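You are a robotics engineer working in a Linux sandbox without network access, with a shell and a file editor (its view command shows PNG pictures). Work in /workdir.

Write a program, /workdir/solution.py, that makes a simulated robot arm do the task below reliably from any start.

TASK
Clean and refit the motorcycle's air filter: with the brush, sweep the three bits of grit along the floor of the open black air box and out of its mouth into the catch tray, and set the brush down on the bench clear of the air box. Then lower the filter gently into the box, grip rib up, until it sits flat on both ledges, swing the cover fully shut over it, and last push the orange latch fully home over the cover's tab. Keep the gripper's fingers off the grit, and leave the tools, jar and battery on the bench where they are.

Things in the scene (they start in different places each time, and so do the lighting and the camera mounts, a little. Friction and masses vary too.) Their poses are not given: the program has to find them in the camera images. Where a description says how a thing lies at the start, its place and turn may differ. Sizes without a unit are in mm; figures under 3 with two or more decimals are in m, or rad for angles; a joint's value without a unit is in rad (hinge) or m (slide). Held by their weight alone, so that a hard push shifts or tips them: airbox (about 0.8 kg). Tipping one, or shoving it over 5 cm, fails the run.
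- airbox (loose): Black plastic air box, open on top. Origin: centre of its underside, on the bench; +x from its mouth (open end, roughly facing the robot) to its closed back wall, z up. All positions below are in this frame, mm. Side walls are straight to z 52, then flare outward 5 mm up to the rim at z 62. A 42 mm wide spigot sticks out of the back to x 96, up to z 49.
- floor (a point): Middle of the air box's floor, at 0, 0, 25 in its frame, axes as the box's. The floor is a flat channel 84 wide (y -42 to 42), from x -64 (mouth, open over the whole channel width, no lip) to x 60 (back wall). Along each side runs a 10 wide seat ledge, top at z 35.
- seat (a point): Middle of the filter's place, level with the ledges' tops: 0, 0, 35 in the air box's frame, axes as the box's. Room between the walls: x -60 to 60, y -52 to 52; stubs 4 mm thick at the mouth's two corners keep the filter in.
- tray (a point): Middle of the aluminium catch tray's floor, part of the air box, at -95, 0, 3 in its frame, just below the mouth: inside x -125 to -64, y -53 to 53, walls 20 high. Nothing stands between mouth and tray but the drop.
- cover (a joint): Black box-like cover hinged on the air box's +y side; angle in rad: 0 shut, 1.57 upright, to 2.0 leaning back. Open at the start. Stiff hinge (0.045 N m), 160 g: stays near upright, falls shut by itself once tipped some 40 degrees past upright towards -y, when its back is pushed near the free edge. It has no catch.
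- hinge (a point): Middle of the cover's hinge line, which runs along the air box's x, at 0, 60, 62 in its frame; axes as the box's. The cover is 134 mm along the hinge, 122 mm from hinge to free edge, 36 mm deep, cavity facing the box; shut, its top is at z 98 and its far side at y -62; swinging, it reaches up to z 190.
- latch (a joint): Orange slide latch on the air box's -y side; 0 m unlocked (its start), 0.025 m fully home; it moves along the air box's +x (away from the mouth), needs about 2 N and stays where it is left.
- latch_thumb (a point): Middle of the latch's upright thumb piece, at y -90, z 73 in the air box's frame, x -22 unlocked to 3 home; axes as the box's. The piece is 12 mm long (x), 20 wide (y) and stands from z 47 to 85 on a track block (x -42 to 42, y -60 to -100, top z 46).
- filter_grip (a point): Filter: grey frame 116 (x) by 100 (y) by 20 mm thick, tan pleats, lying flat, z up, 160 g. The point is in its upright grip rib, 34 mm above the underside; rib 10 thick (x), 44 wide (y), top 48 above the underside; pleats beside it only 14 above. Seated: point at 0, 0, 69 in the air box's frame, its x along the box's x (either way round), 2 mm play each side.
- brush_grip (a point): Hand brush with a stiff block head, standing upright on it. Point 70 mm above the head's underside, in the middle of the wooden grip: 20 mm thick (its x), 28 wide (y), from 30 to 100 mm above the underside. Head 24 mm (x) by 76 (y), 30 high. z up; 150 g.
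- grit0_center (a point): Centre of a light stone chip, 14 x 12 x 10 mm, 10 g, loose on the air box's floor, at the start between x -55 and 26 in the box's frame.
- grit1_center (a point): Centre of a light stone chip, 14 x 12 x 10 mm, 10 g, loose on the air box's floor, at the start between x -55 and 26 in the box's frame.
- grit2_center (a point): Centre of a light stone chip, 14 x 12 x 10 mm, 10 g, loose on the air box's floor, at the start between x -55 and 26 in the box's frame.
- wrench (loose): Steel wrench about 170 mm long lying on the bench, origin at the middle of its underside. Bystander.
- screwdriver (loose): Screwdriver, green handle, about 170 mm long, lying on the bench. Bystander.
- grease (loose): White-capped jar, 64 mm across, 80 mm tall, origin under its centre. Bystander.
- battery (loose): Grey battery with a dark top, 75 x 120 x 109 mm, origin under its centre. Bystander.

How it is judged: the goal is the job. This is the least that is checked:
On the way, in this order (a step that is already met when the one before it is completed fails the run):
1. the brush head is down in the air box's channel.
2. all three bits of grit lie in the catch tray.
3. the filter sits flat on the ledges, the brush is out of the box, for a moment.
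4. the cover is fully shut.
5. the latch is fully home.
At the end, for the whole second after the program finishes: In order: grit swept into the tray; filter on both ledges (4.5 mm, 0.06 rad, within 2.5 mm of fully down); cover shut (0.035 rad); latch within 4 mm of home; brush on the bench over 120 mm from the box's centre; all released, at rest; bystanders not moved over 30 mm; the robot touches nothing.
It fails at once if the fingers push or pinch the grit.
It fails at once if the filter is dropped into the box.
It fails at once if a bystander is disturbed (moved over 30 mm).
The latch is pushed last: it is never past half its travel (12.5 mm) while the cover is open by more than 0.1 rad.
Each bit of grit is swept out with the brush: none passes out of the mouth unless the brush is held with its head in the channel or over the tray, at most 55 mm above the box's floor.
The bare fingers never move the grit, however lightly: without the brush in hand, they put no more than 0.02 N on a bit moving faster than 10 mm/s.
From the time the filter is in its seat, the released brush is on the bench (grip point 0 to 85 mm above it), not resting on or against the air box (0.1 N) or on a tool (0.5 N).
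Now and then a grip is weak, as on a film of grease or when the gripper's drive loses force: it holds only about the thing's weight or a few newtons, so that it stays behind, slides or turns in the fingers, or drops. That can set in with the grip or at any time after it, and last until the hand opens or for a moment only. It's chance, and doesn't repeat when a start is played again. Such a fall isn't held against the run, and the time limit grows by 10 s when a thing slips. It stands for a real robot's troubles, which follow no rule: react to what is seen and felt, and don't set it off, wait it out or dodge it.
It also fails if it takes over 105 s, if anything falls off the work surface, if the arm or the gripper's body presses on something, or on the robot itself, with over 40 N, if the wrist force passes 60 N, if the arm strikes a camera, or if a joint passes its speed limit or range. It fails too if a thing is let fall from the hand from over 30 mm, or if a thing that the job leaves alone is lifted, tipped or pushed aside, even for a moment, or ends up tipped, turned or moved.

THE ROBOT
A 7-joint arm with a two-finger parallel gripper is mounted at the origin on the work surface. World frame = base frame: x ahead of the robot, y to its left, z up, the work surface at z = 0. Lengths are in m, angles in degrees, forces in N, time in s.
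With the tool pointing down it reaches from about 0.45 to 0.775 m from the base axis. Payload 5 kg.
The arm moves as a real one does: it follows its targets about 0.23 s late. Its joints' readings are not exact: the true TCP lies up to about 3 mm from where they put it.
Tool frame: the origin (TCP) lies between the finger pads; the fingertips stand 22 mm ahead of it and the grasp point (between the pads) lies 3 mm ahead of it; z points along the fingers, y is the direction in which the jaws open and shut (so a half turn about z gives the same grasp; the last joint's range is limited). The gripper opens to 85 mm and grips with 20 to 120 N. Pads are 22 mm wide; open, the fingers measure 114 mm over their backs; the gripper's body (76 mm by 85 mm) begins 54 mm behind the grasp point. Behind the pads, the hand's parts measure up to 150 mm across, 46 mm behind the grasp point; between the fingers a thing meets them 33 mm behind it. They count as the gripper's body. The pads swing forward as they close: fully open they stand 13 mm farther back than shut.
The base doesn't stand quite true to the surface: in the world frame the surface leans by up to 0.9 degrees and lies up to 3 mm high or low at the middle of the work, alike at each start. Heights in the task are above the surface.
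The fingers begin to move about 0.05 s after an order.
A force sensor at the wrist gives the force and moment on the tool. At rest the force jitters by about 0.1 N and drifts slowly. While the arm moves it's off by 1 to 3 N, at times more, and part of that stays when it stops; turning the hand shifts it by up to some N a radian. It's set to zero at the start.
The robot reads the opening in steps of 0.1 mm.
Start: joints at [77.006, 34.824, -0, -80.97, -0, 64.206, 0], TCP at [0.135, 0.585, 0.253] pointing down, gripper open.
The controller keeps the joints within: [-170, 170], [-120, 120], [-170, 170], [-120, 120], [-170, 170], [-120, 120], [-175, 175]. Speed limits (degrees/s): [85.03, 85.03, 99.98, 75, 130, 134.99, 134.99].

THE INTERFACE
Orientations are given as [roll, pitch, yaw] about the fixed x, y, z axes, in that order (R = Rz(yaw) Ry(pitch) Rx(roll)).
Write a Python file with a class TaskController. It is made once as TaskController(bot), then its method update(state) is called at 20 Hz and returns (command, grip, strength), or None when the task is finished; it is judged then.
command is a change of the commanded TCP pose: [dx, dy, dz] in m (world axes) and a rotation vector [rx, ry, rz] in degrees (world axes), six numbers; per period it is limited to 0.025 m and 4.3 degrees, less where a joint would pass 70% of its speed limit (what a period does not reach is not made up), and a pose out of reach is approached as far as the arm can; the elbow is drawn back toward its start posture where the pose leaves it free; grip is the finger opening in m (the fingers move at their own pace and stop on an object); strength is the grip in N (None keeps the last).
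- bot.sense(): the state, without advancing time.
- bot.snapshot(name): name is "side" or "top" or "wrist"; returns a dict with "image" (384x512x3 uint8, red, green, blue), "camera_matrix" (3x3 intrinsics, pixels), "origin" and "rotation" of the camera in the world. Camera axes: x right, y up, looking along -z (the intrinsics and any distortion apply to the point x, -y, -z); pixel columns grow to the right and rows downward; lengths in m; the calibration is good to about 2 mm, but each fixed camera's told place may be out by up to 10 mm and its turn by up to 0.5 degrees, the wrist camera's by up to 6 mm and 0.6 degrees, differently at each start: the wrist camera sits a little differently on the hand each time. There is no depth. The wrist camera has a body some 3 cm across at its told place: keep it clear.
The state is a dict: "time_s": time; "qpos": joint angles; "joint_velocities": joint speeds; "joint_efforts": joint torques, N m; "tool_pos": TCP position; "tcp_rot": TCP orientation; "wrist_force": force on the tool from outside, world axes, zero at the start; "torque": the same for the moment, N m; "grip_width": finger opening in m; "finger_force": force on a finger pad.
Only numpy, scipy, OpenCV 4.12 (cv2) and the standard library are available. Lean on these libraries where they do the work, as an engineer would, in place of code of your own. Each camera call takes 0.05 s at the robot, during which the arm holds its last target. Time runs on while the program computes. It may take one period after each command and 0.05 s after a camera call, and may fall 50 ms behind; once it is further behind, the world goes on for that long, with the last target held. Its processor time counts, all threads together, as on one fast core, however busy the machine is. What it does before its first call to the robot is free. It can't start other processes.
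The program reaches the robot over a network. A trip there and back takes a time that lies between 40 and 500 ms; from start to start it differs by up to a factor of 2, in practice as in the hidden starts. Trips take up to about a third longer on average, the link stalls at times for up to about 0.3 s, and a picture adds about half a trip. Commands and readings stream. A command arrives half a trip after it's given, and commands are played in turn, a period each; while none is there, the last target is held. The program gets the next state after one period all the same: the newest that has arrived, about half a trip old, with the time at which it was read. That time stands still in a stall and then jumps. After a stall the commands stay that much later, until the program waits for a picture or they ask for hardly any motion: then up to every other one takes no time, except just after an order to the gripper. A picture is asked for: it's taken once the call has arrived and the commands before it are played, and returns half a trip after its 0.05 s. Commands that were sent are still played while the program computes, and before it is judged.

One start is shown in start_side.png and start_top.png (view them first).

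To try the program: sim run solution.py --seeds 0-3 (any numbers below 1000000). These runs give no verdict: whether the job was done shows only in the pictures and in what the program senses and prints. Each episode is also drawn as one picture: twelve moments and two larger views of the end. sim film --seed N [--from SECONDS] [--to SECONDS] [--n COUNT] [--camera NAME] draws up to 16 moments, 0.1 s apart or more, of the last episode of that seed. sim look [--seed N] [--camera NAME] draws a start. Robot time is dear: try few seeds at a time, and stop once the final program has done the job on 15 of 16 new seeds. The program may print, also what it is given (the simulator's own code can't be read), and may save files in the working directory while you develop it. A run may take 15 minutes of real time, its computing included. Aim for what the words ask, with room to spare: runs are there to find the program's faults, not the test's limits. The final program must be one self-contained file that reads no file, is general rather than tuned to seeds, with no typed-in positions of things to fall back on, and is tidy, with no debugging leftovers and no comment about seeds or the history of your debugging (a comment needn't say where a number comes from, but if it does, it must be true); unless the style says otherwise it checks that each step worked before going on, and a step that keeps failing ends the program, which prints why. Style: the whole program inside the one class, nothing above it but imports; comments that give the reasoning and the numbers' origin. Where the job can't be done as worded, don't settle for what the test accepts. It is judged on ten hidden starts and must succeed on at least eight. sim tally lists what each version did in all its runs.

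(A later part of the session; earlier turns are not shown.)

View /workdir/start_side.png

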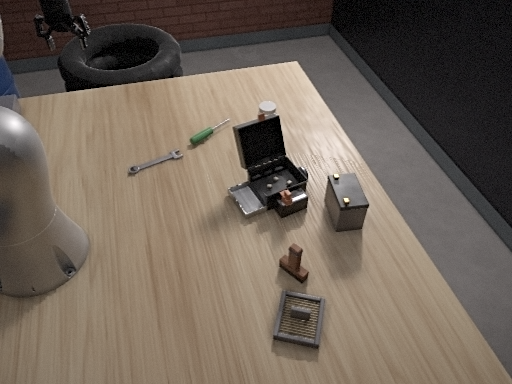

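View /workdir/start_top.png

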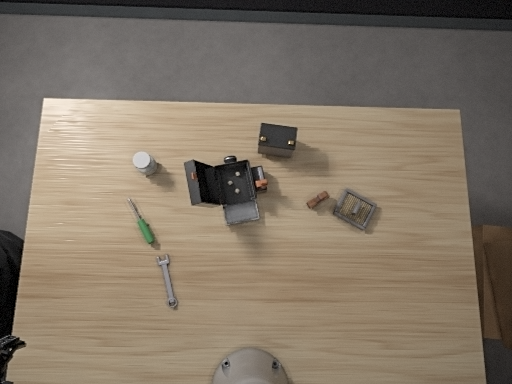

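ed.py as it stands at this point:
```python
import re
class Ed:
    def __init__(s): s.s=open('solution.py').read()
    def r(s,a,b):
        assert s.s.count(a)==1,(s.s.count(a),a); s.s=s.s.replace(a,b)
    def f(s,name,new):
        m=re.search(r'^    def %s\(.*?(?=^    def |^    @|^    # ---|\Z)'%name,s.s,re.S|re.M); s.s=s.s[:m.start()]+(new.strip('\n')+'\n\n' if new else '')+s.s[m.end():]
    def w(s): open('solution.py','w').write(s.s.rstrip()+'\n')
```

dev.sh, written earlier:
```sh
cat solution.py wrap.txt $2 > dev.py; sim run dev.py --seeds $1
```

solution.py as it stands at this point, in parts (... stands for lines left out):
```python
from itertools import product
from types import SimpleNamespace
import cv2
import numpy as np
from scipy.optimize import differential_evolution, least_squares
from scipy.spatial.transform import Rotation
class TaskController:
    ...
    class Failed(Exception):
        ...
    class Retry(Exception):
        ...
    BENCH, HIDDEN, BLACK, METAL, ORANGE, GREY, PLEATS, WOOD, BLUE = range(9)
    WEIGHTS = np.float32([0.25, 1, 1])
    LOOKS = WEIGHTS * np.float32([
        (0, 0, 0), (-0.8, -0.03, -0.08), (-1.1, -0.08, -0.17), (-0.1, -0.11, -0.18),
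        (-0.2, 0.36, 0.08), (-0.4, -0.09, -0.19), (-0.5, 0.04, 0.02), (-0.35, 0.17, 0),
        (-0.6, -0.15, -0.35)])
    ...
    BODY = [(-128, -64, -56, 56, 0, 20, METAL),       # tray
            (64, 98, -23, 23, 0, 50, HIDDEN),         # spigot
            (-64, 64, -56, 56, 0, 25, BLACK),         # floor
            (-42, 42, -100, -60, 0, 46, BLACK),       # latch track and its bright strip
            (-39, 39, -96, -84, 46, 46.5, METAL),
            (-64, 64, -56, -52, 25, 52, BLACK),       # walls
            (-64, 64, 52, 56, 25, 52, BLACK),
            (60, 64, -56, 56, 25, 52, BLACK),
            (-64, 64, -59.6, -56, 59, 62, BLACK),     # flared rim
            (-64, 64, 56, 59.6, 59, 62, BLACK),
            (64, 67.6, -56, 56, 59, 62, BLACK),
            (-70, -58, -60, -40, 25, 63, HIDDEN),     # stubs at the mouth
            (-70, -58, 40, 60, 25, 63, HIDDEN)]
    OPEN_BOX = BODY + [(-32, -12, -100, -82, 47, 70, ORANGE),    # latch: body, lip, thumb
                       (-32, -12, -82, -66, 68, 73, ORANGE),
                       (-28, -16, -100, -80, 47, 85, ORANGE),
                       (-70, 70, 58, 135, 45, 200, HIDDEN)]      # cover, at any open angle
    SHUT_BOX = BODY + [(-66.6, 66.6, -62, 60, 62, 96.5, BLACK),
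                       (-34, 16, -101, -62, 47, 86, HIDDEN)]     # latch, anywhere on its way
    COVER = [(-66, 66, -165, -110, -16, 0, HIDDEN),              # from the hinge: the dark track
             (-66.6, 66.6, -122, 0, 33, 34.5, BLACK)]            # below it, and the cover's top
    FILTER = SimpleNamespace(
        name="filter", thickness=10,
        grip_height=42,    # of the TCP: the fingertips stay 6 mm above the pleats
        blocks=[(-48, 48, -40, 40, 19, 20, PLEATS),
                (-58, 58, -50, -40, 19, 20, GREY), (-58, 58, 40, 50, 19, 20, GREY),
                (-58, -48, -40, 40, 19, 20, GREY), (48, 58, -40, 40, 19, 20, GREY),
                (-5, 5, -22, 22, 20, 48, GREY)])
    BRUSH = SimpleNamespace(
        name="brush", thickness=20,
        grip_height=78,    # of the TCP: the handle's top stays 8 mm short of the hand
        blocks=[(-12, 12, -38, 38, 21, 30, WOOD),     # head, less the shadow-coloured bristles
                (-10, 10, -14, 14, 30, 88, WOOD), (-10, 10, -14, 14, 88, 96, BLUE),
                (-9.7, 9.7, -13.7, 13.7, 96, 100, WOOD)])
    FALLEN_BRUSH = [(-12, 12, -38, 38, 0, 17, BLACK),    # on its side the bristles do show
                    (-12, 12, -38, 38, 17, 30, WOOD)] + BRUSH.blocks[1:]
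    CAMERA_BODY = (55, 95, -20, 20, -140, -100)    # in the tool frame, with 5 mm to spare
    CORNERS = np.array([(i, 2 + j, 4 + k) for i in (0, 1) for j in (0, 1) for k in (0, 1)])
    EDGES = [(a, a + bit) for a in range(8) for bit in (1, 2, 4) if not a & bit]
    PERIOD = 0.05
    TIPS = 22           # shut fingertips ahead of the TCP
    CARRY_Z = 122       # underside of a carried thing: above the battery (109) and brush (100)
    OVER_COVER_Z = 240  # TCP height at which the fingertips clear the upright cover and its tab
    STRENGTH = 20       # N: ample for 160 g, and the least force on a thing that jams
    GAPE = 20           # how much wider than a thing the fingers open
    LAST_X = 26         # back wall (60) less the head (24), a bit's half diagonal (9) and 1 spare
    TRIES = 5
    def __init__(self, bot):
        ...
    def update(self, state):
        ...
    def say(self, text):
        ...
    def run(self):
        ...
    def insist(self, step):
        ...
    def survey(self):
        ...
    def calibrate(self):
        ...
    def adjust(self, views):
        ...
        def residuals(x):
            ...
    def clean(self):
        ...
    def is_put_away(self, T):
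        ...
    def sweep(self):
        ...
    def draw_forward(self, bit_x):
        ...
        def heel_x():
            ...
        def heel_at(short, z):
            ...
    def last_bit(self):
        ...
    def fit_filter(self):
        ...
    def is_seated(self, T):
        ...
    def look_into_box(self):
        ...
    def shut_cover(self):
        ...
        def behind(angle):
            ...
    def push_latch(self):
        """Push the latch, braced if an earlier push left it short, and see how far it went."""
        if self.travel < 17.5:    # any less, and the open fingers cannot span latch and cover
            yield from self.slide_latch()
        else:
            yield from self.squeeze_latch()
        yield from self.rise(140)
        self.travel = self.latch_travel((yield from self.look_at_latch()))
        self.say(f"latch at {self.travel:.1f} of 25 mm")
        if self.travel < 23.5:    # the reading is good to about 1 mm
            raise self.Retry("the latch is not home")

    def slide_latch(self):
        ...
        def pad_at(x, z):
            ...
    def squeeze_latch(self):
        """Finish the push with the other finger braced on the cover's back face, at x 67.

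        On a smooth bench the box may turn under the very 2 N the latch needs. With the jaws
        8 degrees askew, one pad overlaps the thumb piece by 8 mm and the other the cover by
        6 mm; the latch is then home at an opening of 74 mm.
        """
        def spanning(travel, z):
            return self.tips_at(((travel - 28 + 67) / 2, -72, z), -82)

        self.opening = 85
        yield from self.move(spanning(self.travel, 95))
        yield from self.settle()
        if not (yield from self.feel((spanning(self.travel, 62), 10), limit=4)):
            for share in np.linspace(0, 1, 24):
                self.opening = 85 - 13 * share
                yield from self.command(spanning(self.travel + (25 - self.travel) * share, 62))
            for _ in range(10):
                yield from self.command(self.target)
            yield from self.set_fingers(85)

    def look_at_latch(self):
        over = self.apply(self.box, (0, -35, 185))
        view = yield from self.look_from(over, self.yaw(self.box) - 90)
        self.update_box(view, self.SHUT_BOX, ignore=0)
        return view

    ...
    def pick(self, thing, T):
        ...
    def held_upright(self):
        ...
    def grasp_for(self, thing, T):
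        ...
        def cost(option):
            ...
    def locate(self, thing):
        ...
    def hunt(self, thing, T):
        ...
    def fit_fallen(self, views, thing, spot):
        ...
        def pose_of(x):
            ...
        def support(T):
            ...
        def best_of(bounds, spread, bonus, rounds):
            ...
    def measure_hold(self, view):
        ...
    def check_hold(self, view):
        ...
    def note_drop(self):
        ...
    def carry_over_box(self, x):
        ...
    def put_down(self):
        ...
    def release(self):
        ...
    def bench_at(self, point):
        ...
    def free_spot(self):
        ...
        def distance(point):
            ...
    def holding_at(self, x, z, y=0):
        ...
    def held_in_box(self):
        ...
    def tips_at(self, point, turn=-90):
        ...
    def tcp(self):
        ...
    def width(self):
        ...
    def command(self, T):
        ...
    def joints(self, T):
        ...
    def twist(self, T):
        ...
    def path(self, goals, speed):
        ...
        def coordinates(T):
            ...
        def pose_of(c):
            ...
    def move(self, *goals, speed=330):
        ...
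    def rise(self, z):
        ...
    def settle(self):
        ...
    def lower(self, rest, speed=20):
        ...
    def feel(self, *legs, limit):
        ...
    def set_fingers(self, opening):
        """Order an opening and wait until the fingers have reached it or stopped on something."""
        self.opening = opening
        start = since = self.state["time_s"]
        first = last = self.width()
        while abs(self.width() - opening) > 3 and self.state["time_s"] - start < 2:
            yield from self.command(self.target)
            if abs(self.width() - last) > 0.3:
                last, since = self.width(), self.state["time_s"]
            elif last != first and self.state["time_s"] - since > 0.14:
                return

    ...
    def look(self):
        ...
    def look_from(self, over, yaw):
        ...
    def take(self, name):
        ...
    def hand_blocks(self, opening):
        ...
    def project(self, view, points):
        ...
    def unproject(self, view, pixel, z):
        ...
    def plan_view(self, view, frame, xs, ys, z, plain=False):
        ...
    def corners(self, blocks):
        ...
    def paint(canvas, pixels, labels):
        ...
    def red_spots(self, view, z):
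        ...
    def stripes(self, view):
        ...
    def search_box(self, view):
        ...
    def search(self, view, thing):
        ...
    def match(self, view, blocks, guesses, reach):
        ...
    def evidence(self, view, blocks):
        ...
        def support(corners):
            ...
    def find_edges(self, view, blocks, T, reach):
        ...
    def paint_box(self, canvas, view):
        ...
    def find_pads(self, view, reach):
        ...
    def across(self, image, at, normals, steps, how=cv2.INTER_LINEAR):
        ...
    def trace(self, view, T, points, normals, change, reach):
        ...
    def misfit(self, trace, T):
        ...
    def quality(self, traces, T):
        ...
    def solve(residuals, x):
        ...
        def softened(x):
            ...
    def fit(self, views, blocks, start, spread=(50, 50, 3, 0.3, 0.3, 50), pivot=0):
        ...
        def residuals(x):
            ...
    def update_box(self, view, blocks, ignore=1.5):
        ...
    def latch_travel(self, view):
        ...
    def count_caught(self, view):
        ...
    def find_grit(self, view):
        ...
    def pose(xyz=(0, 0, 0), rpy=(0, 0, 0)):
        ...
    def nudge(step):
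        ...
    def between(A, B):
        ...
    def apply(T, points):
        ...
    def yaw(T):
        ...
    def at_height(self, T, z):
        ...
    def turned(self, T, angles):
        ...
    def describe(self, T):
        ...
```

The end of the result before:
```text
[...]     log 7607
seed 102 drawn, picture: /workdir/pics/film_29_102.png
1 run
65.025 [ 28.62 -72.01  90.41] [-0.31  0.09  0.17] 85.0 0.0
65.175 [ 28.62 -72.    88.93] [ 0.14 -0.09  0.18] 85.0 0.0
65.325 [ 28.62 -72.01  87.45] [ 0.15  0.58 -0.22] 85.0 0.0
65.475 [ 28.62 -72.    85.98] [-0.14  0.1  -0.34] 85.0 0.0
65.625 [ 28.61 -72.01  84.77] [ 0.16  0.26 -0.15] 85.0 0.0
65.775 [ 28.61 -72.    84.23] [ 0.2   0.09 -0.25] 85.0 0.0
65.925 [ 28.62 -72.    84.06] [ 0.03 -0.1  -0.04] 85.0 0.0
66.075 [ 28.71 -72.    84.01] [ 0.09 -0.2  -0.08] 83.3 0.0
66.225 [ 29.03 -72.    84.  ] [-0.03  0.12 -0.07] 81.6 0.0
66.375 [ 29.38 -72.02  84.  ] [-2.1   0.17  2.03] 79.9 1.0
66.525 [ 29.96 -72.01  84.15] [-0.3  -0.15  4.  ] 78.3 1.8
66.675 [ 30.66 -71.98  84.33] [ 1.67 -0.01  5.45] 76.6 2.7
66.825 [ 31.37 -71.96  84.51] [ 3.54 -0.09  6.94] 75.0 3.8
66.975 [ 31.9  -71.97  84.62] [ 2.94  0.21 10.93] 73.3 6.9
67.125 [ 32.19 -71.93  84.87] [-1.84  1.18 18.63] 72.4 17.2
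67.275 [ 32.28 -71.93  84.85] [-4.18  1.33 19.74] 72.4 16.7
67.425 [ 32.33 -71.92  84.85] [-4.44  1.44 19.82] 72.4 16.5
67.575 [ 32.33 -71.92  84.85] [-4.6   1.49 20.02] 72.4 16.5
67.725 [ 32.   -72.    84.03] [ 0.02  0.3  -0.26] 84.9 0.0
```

```bash
cd /workdir; python3 - <<'E'
from ed import *
e=Ed()
e.r('''            for share in np.linspace(0, 1, 24):
                self.opening = 85 - 13 * share
                yield from self.command(spanning(self.travel + (25 - self.travel) * share, 62))
''','''            # The hand rises as the closing pads swing forward.
            for self.opening, travel, z in np.linspace((85, self.travel, 62), (72.5, 25, 65), 24):
                yield from self.command(spanning(travel, z))
'''.replace("for self.opening,","for opening,").replace("                yield from self.command(sp","                self.opening = opening\n                yield from self.command(sp"))
e.r("33, 34.5, BLACK","34, 35.5, BLACK")
e.w()
E
awk 'length>100{print FILENAME":"NR": "length}' solution.py; sim run solution.py --seeds 200-203
```

```text
seed 200: ran (72.64 s, 1.2 s of it while the program computed)
  peaks (forces smoothed over 0.04 s; joint_speed as a share of its limit): {'wrist_N': 17.88, 'joint_speed': 0.6}
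  printed:
    [  7.8 s] air box at (628.5, 128.2, 0.5), yaw -11.1, tilt 1, 85% of its edges fit; grit at x [-19, -39, 38]
    [ 10.3 s] brush at (625.0, -167.5, 2.5), yaw 56.8, tilt 0, 81% of its edges fit
    [ 17.3 s] drawing a bit forward from x 38, brush leaning 20 degrees
    [ 32.0 s] brush down at x 37.9, z 25.6 (floor 25)
    [ 36.0 s] grit: 0 on the floor, 3.0 bits' worth in the tray
    [ 44.1 s] brush at (489.3, -50.3, 0.5), yaw 5.1, tilt 1, 89% of its edges fit
    [ 45.8 s] filter at (452.1, -208.3, 0.5), yaw 3.3, tilt 0, 97% of its edges fit
    [ 58.2 s] filter down at z 34.9 (ledges 35)
    [ 59.9 s] filter seen in the box at (-0.5, -0.4, 35.9), yaw 0.6, tilt 0, 89% of its edges fit
    [ 65.3 s] cover open by 0.4 degrees, 82% of its edges fit
    [ 71.0 s] latch at 24.5 of 25 mm
    [ 71.0 s] done
seed 201: ran (61.64 s, 1.25 s of it while the program computed)
  peaks (forces smoothed over 0.04 s; joint_speed as a share of its limit): {'wrist_N': 12.76, 'joint_speed': 0.59}
  printed:
    [  8.3 s] air box at (628.0, -18.7, 1.8), yaw 2.9, tilt 0, 85% of its edges fit; grit at x [7, -42, 15]
    [ 10.7 s] brush at (582.5, -214.6, 3.5), yaw 78.8, tilt 0, 67% of its edges fit
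    [ 21.8 s] brush down at x 40.1, z 26.4 (floor 25)
    [ 25.7 s] grit: 0 on the floor, 2.4 bits' worth in the tray
    [ 33.8 s] brush at (459.3, -245.2, 1.9), yaw -17.0, tilt 1, 90% of its edges fit
    [ 35.6 s] filter at (553.9, -377.2, 3.8), yaw 130.9, tilt 0, 99% of its edges fit
    [ 47.4 s] filter down at z 35.0 (ledges 35)
    [ 49.0 s] filter seen in the box at (-0.5, -0.4, 35.8), yaw 0.5, tilt 0, 88% of its edges fit
    [ 54.4 s] cover open by 0.3 degrees, 85% of its edges fit
    [ 60.1 s] latch at 23.9 of 25 mm
    [ 60.1 s] done
seed 202: ran (78.03 s, 1.16 s of it while the program computed)
  peaks (forces smoothed over 0.04 s; joint_speed as a share of its limit): {'wrist_N': 15.64, 'joint_speed': 0.61}
  printed:
    [  8.1 s] air box at (599.2, -36.1, 1.5), yaw 6.4, tilt 0, 88% of its edges fit; grit at x [27, -42, -18]
    [ 10.4 s] brush at (487.2, -370.8, 3.6), yaw 146.3, tilt 0, 86% of its edges fit
    [ 17.2 s] drawing a bit forward from x 27, brush leaning 20 degrees
    [ 31.7 s] brush down at x 39.5, z 24.8 (floor 25)
    [ 35.6 s] grit: 0 on the floor, 2.8 bits' worth in the tray
    [ 43.9 s] brush at (394.7, -284.9, -0.4), yaw 154.8, tilt 0, 91% of its edges fit
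    [ 45.9 s] filter at (545.7, -233.3, 1.3), yaw 55.4, tilt 0, 94% of its edges fit
    [ 49.2 s] the filter slid 14 mm and turned 0 degrees
    [ 50.4 s] fit_filter: weak grip: put the filter back to take a new one
    [ 51.7 s] filter at (546.0, -232.9, 1.1), yaw 56.0, tilt 0, 90% of its edges fit
    [ 64.0 s] filter down at z 34.0 (ledges 35)
    [ 65.5 s] filter seen in the box at (-0.7, -0.8, 36.4), yaw 0.4, tilt 0, 91% of its edges fit
    [ 70.8 s] cover open by 0.3 degrees, 86% of its edges fit
    [ 76.5 s] latch at 24.5 of 25 mm
    [ 76.5 s] done
seed 203: ran (76.05 s, 1.1 s of it while the program computed)
  peaks (forces smoothed over 0.04 s; joint_speed as a share of its limit): {'wrist_N': 19.22, 'joint_speed': 0.6}
  printed:
    [  8.1 s] air box at (652.7, 103.0, 1.4), yaw -9.5, tilt 1, 85% of its edges fit; grit at x [41, -43, 11]
    [ 10.4 s] brush at (618.8, -150.6, 1.4), yaw 129.9, tilt 1, 75% of its edges fit
    [ 17.9 s] drawing a bit forward from x 41, brush leaning 18 degrees
    [ 33.5 s] brush down at x 38.9, z 25.2 (floor 25)
    [ 37.5 s] grit: 0 on the floor, 3.1 bits' worth in the tray
    [ 46.6 s] brush at (509.4, -54.3, 4.4), yaw -175.2, tilt 0, 85% of its edges fit
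    [ 48.4 s] filter at (450.0, -220.6, 1.1), yaw 20.6, tilt 0, 97% of its edges fit
    [ 61.2 s] filter down at z 34.6 (ledges 35)
    [ 62.9 s] filter seen in the box at (-0.4, -0.4, 35.7), yaw 0.3, tilt 0, 92% of its edges fit
    [ 68.5 s] cover open by 0.5 degrees, 71% of its edges fit
    [ 74.3 s] latch at 24.9 of 25 mm
    [ 74.3 s] done
seed 200 drawn, picture: /workdir/pics/film_33_200.png
seed 201 drawn, picture: /workdir/pics/film_33_201.png
seed 202 drawn, picture: /workdir/pics/film_33_202.png
seed 203 drawn, picture: /workdir/pics/film_33_203.png
4 run
```

```bash
cd /workdir; sim run solution.py --seeds 204-207 | tee r2.txt | grep -v " at (\|drawn"
cat > chk.py <<'E'
import sys,re,subprocess,glob,cv2,numpy as np
T=eval(sys.argv[1])
for f in sys.argv[2:]:
    for m in re.finditer(r'seed (\d+): ran(?:(?!seed \d+: ran).)*\[ *([\d.]+) s\] filter seen',open(f).read(),re.S): T[int(m[1])]=float(m[2])
I=[]
for s,t in T.items():
    p=subprocess.run(f'sim film --seed {s} --from {t} --to {t+.15} --n 2 --camera wrist',shell=True,capture_output=True,text=True).stdout.split()[-1]
    a=cv2.imread(p); h=a.shape[0]; a=cv2.resize(a[:,:h*4//3],(600,450),interpolation=2)[30:300,170:440]
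    e=cv2.imread(max(glob.glob(f'pics/film_*_{s}.png'),key=lambda f:int(f.split('_')[1])))
    I.append(cv2.putText(np.hstack([cv2.resize(a,(330,330),interpolation=2),e[675:1005,160:460],e[745:1075,700:1070]]),str(s),(4,20),0,.7,(0,0,255),2))
cv2.imwrite('m.png',np.vstack([np.hstack(I[i:i+2]) for i in range(0,len(I),2)]))
E
python3 chk.py "{200:59.9,201:49.0,202:65.5,203:62.9}" r2.txt
```

View /workdir/m.png

```text
seed 204: ran (76.25 s, 1.11 s of it while the program computed)
  peaks (forces smoothed over 0.04 s; joint_speed as a share of its limit): {'wrist_N': 13.37, 'joint_speed': 0.61}
  printed:
    [ 13.2 s] the brush slid 14 mm and turned -3 degrees
    [ 14.3 s] clean: weak grip: put the brush back to take a new one
    [ 22.1 s] drawing a bit forward from x 36, brush leaning 20 degrees
    [ 36.5 s] brush down at x 37.9, z 25.2 (floor 25)
    [ 40.5 s] grit: 0 on the floor, 2.4 bits' worth in the tray
    [ 62.2 s] filter down at z 35.1 (ledges 35)
    [ 69.0 s] cover open by 0.3 degrees, 82% of its edges fit
    [ 74.7 s] latch at 23.6 of 25 mm
    [ 74.7 s] done
seed 205: ran (62.33 s, 1.15 s of it while the program computed)
  peaks (forces smoothed over 0.04 s; joint_speed as a share of its limit): {'wrist_N': 15.27, 'joint_speed': 0.59}
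  printed:
    [ 21.4 s] brush down at x 35.0, z 27.2 (floor 25)
    [ 25.4 s] grit: 0 on the floor, 3.2 bits' worth in the tray
    [ 47.4 s] filter down at z 34.9 (ledges 35)
    [ 54.7 s] cover open by 0.4 degrees, 84% of its edges fit
    [ 60.6 s] latch at 24.5 of 25 mm
    [ 60.6 s] done
seed 206: ran (84.04 s, 2.44 s of it while the program computed)
  peaks (forces smoothed over 0.04 s; joint_speed as a share of its limit): {'wrist_N': 6.76, 'joint_speed': 0.59}
  printed:
    [ 16.5 s] drawing a bit forward from x 41, brush leaning 17 degrees
    [ 32.7 s] brush down at x 37.9, z 24.2 (floor 25)
    [ 36.7 s] grit: 0 on the floor, 4.3 bits' worth in the tray
    [ 49.4 s] fit_filter: the filter slipped out of the fingers
    [ 70.0 s] filter down at z 35.3 (ledges 35)
    [ 76.9 s] cover open by 0.2 degrees, 85% of its edges fit
    [ 82.5 s] latch at 23.6 of 25 mm
    [ 82.5 s] done
seed 207: ran (66.87 s, 1.32 s of it while the program computed)
  peaks (forces smoothed over 0.04 s; joint_speed as a share of its limit): {'wrist_N': 20.01, 'joint_speed': 0.57}
  printed:
    [ 21.4 s] brush down at x 41.1, z 26.4 (floor 25)
    [ 25.3 s] grit: 0 on the floor, 3.3 bits' worth in the tray
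    [ 38.0 s] the filter slid 14 mm and turned -0 degrees
    [ 39.1 s] fit_filter: weak grip: put the filter back to take a new one
    [ 52.8 s] filter down at z 34.3 (ledges 35)
    [ 59.7 s] cover open by -0.0 degrees, 82% of its edges fit
    [ 65.3 s] latch at 23.5 of 25 mm
    [ 65.3 s] done
4 run
```

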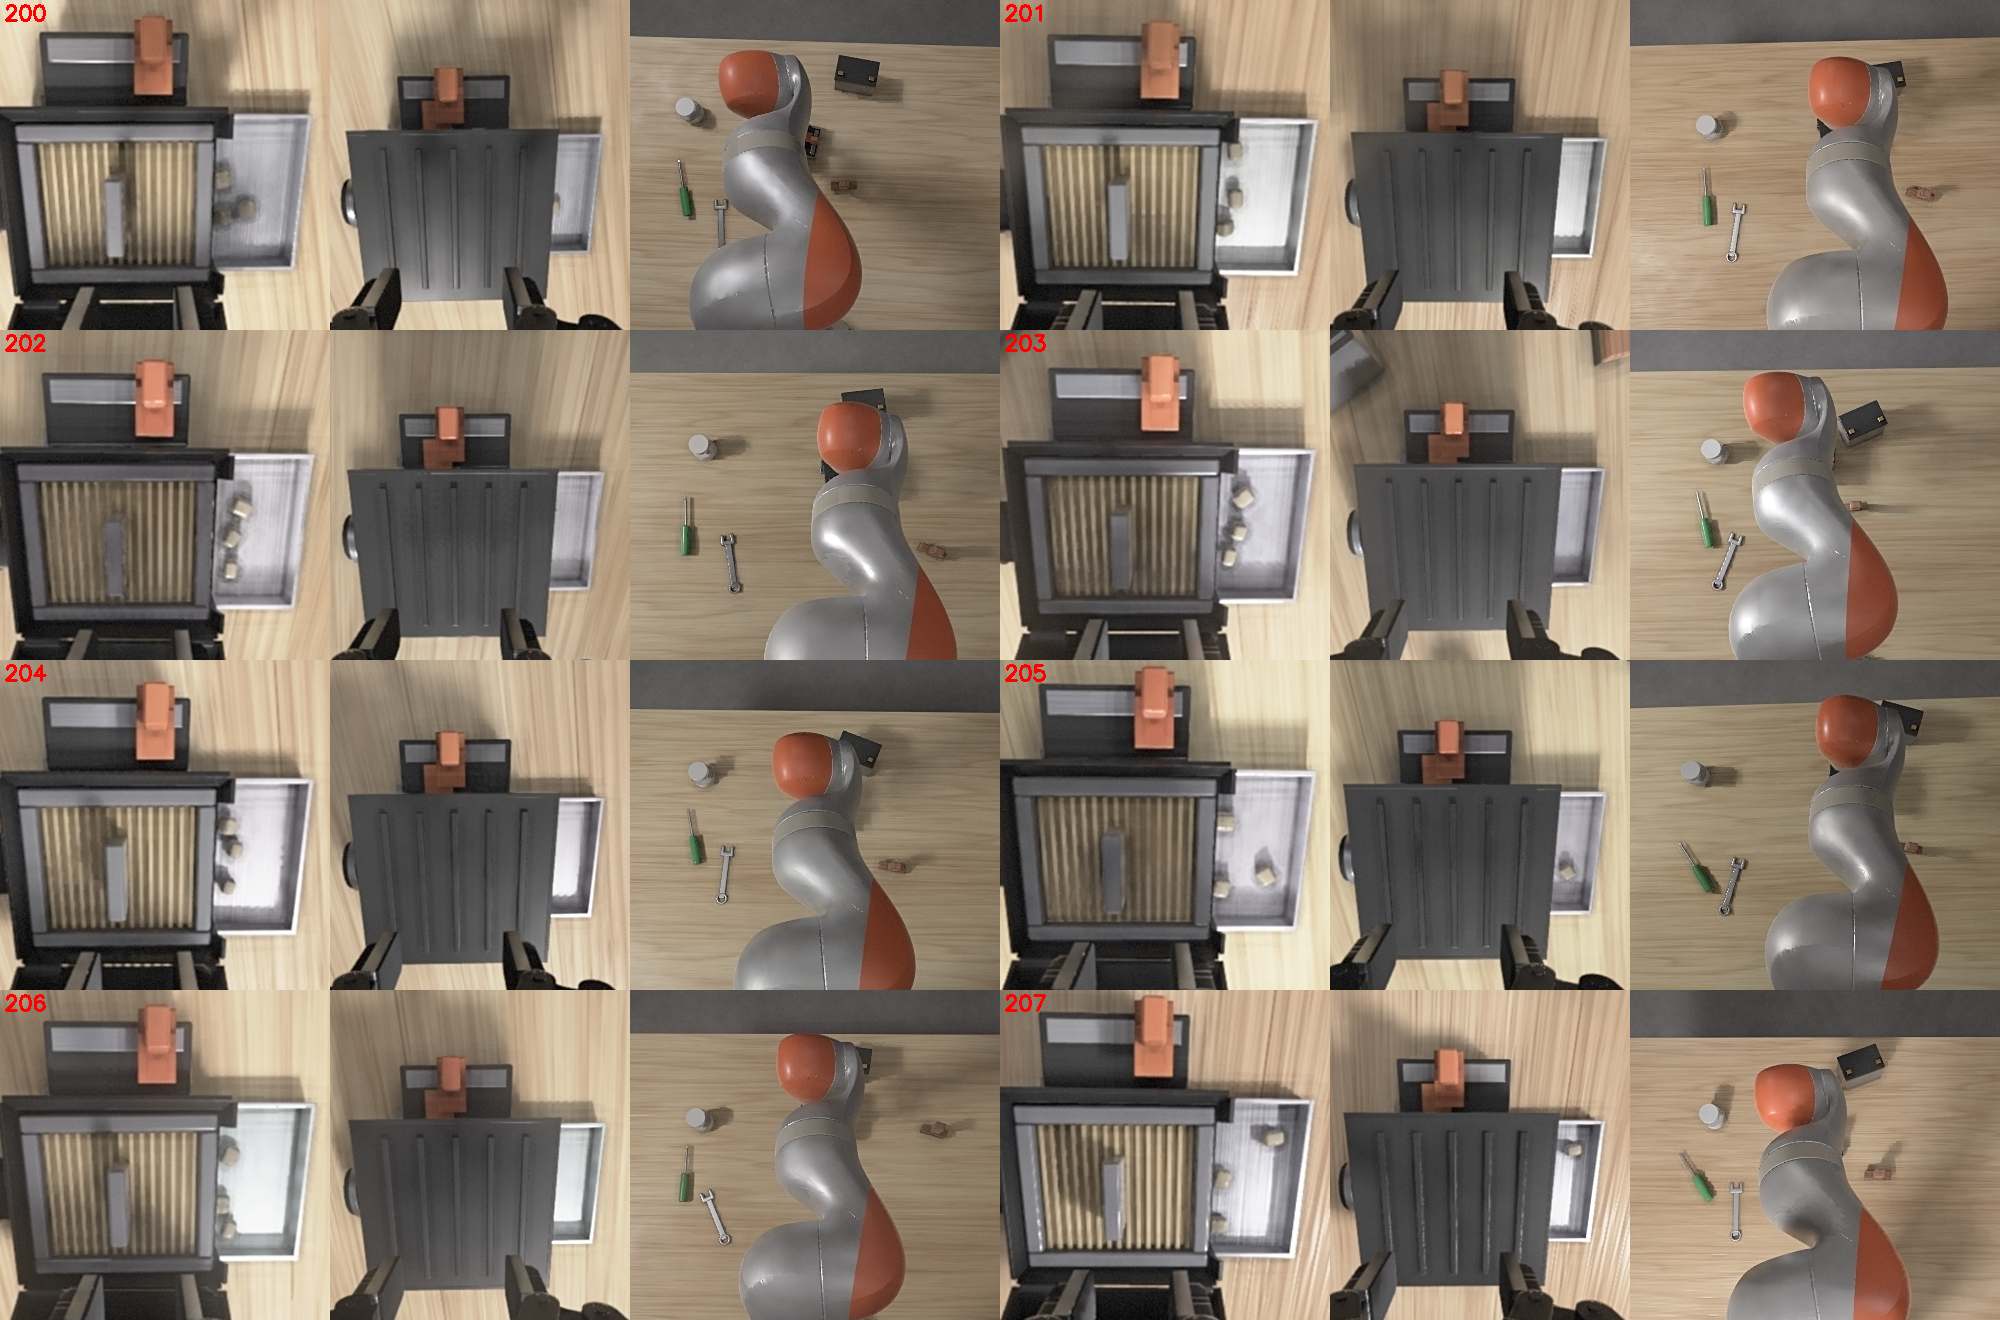

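```bash
cd /workdir; python3 - <<'E'
from ed import *
e=Ed()
e.r('''        if self.travel < 17.5:''','''        felt_stop = False
        if self.travel < 17.5:''')
e.r("            yield from self.squeeze_latch()","            felt_stop = yield from self.squeeze_latch()")
e.r('''        if self.travel < 23.5:    # the reading is good to about 1 mm
''','''        # A latch squeezed against its stop was seen to read 0.5 to 1 mm short.
        if self.travel < (22.5 if felt_stop else 23.5):
''')
e.r("at an opening of 74 mm.\n","at an opening of 74 mm. Tells whether its stop was felt.\n")
a=e.s.index("        if not (yield from self.feel((spanning"); b=e.s.index("    def look_at_latch")
e.s=e.s[:a]+'''        if (yield from self.feel((spanning(self.travel, 62), 10), limit=4)):
            return False
        # The hand rises as the closing pads swing forward.
        for opening, travel, z in np.linspace((85, self.travel, 62), (72, 25, 65), 24):
            self.opening = opening
            yield from self.command(spanning(travel, z))
        for _ in range(10):    # half a second for the reading to come back
            yield from self.command(self.target)
        felt_stop = self.state["finger_force"] > 5
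        yield from self.set_fingers(85)
        return felt_stop

'''+e.s[b:]
e.w()
E
cat >> f4.txt <<'E'
    def squeeze_latch(s):
        r=yield from Base.squeeze_latch(s); s.say(f'felt {r}'); return r
E
sh dev.sh 207 f4.txt | grep "peaks\|latch\|felt\|done"; sim run solution.py --seeds 300-303 | tee r3.txt | grep -v "brush at\|filter at\|drawn\|printed"
```

```text
  peaks (forces smoothed over 0.04 s; joint_speed as a share of its limit): {'wrist_N': 20.65, 'joint_speed': 0.57}
    [ 59.3 s] latch at 17.8 of 25 mm
    [ 59.3 s] push_latch: the latch is not home
    [ 66.4 s] felt True
    [ 67.9 s] latch at 23.4 of 25 mm
    [ 67.9 s] done
seed 300: ran (70.24 s, 1.15 s of it while the program computed)
  peaks (forces smoothed over 0.04 s; joint_speed as a share of its limit): {'wrist_N': 12.34, 'joint_speed': 0.59}
    [  8.2 s] air box at (544.1, -63.8, 1.6), yaw -8.8, tilt 0, 84% of its edges fit; grit at x [-16, -47, 44]
    [ 17.2 s] drawing a bit forward from x 44, brush leaning 12 degrees
    [ 30.1 s] brush down at x 38.9, z 26.8 (floor 25)
    [ 34.1 s] grit: 0 on the floor, 2.5 bits' worth in the tray
    [ 55.9 s] filter down at z 34.6 (ledges 35)
    [ 57.6 s] filter seen in the box at (-0.6, -1.0, 35.7), yaw 0.3, tilt 1, 90% of its edges fit
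    [ 63.0 s] cover open by 0.3 degrees, 78% of its edges fit
    [ 68.7 s] latch at 24.0 of 25 mm
    [ 68.7 s] done
seed 301: ran (78.9 s, 2.37 s of it while the program computed)
  peaks (forces smoothed over 0.04 s; joint_speed as a share of its limit): {'wrist_N': 11.24, 'joint_speed': 0.6}
    [  8.4 s] air box at (566.2, -92.7, 2.2), yaw 14.5, tilt 1, 84% of its edges fit; grit at x [33, -20]
    [ 27.1 s] drawing a bit forward from x 33, brush leaning 20 degrees
    [ 40.2 s] brush down at x 38.0, z 26.3 (floor 25)
    [ 44.1 s] grit: 0 on the floor, 2.6 bits' worth in the tray
    [ 64.7 s] filter down at z 34.7 (ledges 35)
    [ 66.3 s] filter seen in the box at (-0.7, -0.4, 35.8), yaw 0.2, tilt 0, 92% of its edges fit
    [ 71.6 s] cover open by 0.2 degrees, 68% of its edges fit
    [ 77.3 s] latch at 24.5 of 25 mm
    [ 77.3 s] done
seed 302: ran (63.58 s, 1.09 s of it while the program computed)
  peaks (forces smoothed over 0.04 s; joint_speed as a share of its limit): {'wrist_N': 12.48, 'joint_speed': 0.59}
    [  8.0 s] air box at (670.5, 107.7, 1.9), yaw 1.6, tilt 0, 87% of its edges fit; grit at x [10, -37, -12]
    [ 23.4 s] brush down at x 34.8, z 24.2 (floor 25)
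    [ 27.5 s] grit: 0 on the floor, 2.9 bits' worth in the tray
    [ 49.7 s] filter down at z 34.5 (ledges 35)
    [ 51.3 s] filter seen in the box at (-0.6, -0.9, 35.9), yaw 0.3, tilt 1, 87% of its edges fit
    [ 56.5 s] cover open by 0.2 degrees, 69% of its edges fit
    [ 62.0 s] latch at 23.8 of 25 mm
    [ 62.0 s] done
seed 303: ran (62.51 s, 1.21 s of it while the program computed)
  peaks (forces smoothed over 0.04 s; joint_speed as a share of its limit): {'wrist_N': 18.64, 'joint_speed': 0.55}
    [  8.3 s] air box at (521.0, -36.0, 0.4), yaw -8.1, tilt 0, 87% of its edges fit; grit at x [-37, -20, 15]
    [ 22.4 s] brush down at x 39.9, z 24.9 (floor 25)
    [ 26.6 s] grit: 0 on the floor, 2.5 bits' worth in the tray
    [ 47.8 s] filter down at z 35.3 (ledges 35)
    [ 49.5 s] filter seen in the box at (-0.5, -0.1, 36.0), yaw 0.2, tilt 0, 99% of its edges fit
    [ 55.0 s] cover open by 0.4 degrees, 84% of its edges fit
    [ 60.8 s] latch at 24.0 of 25 mm
    [ 60.8 s] done
4 run
```

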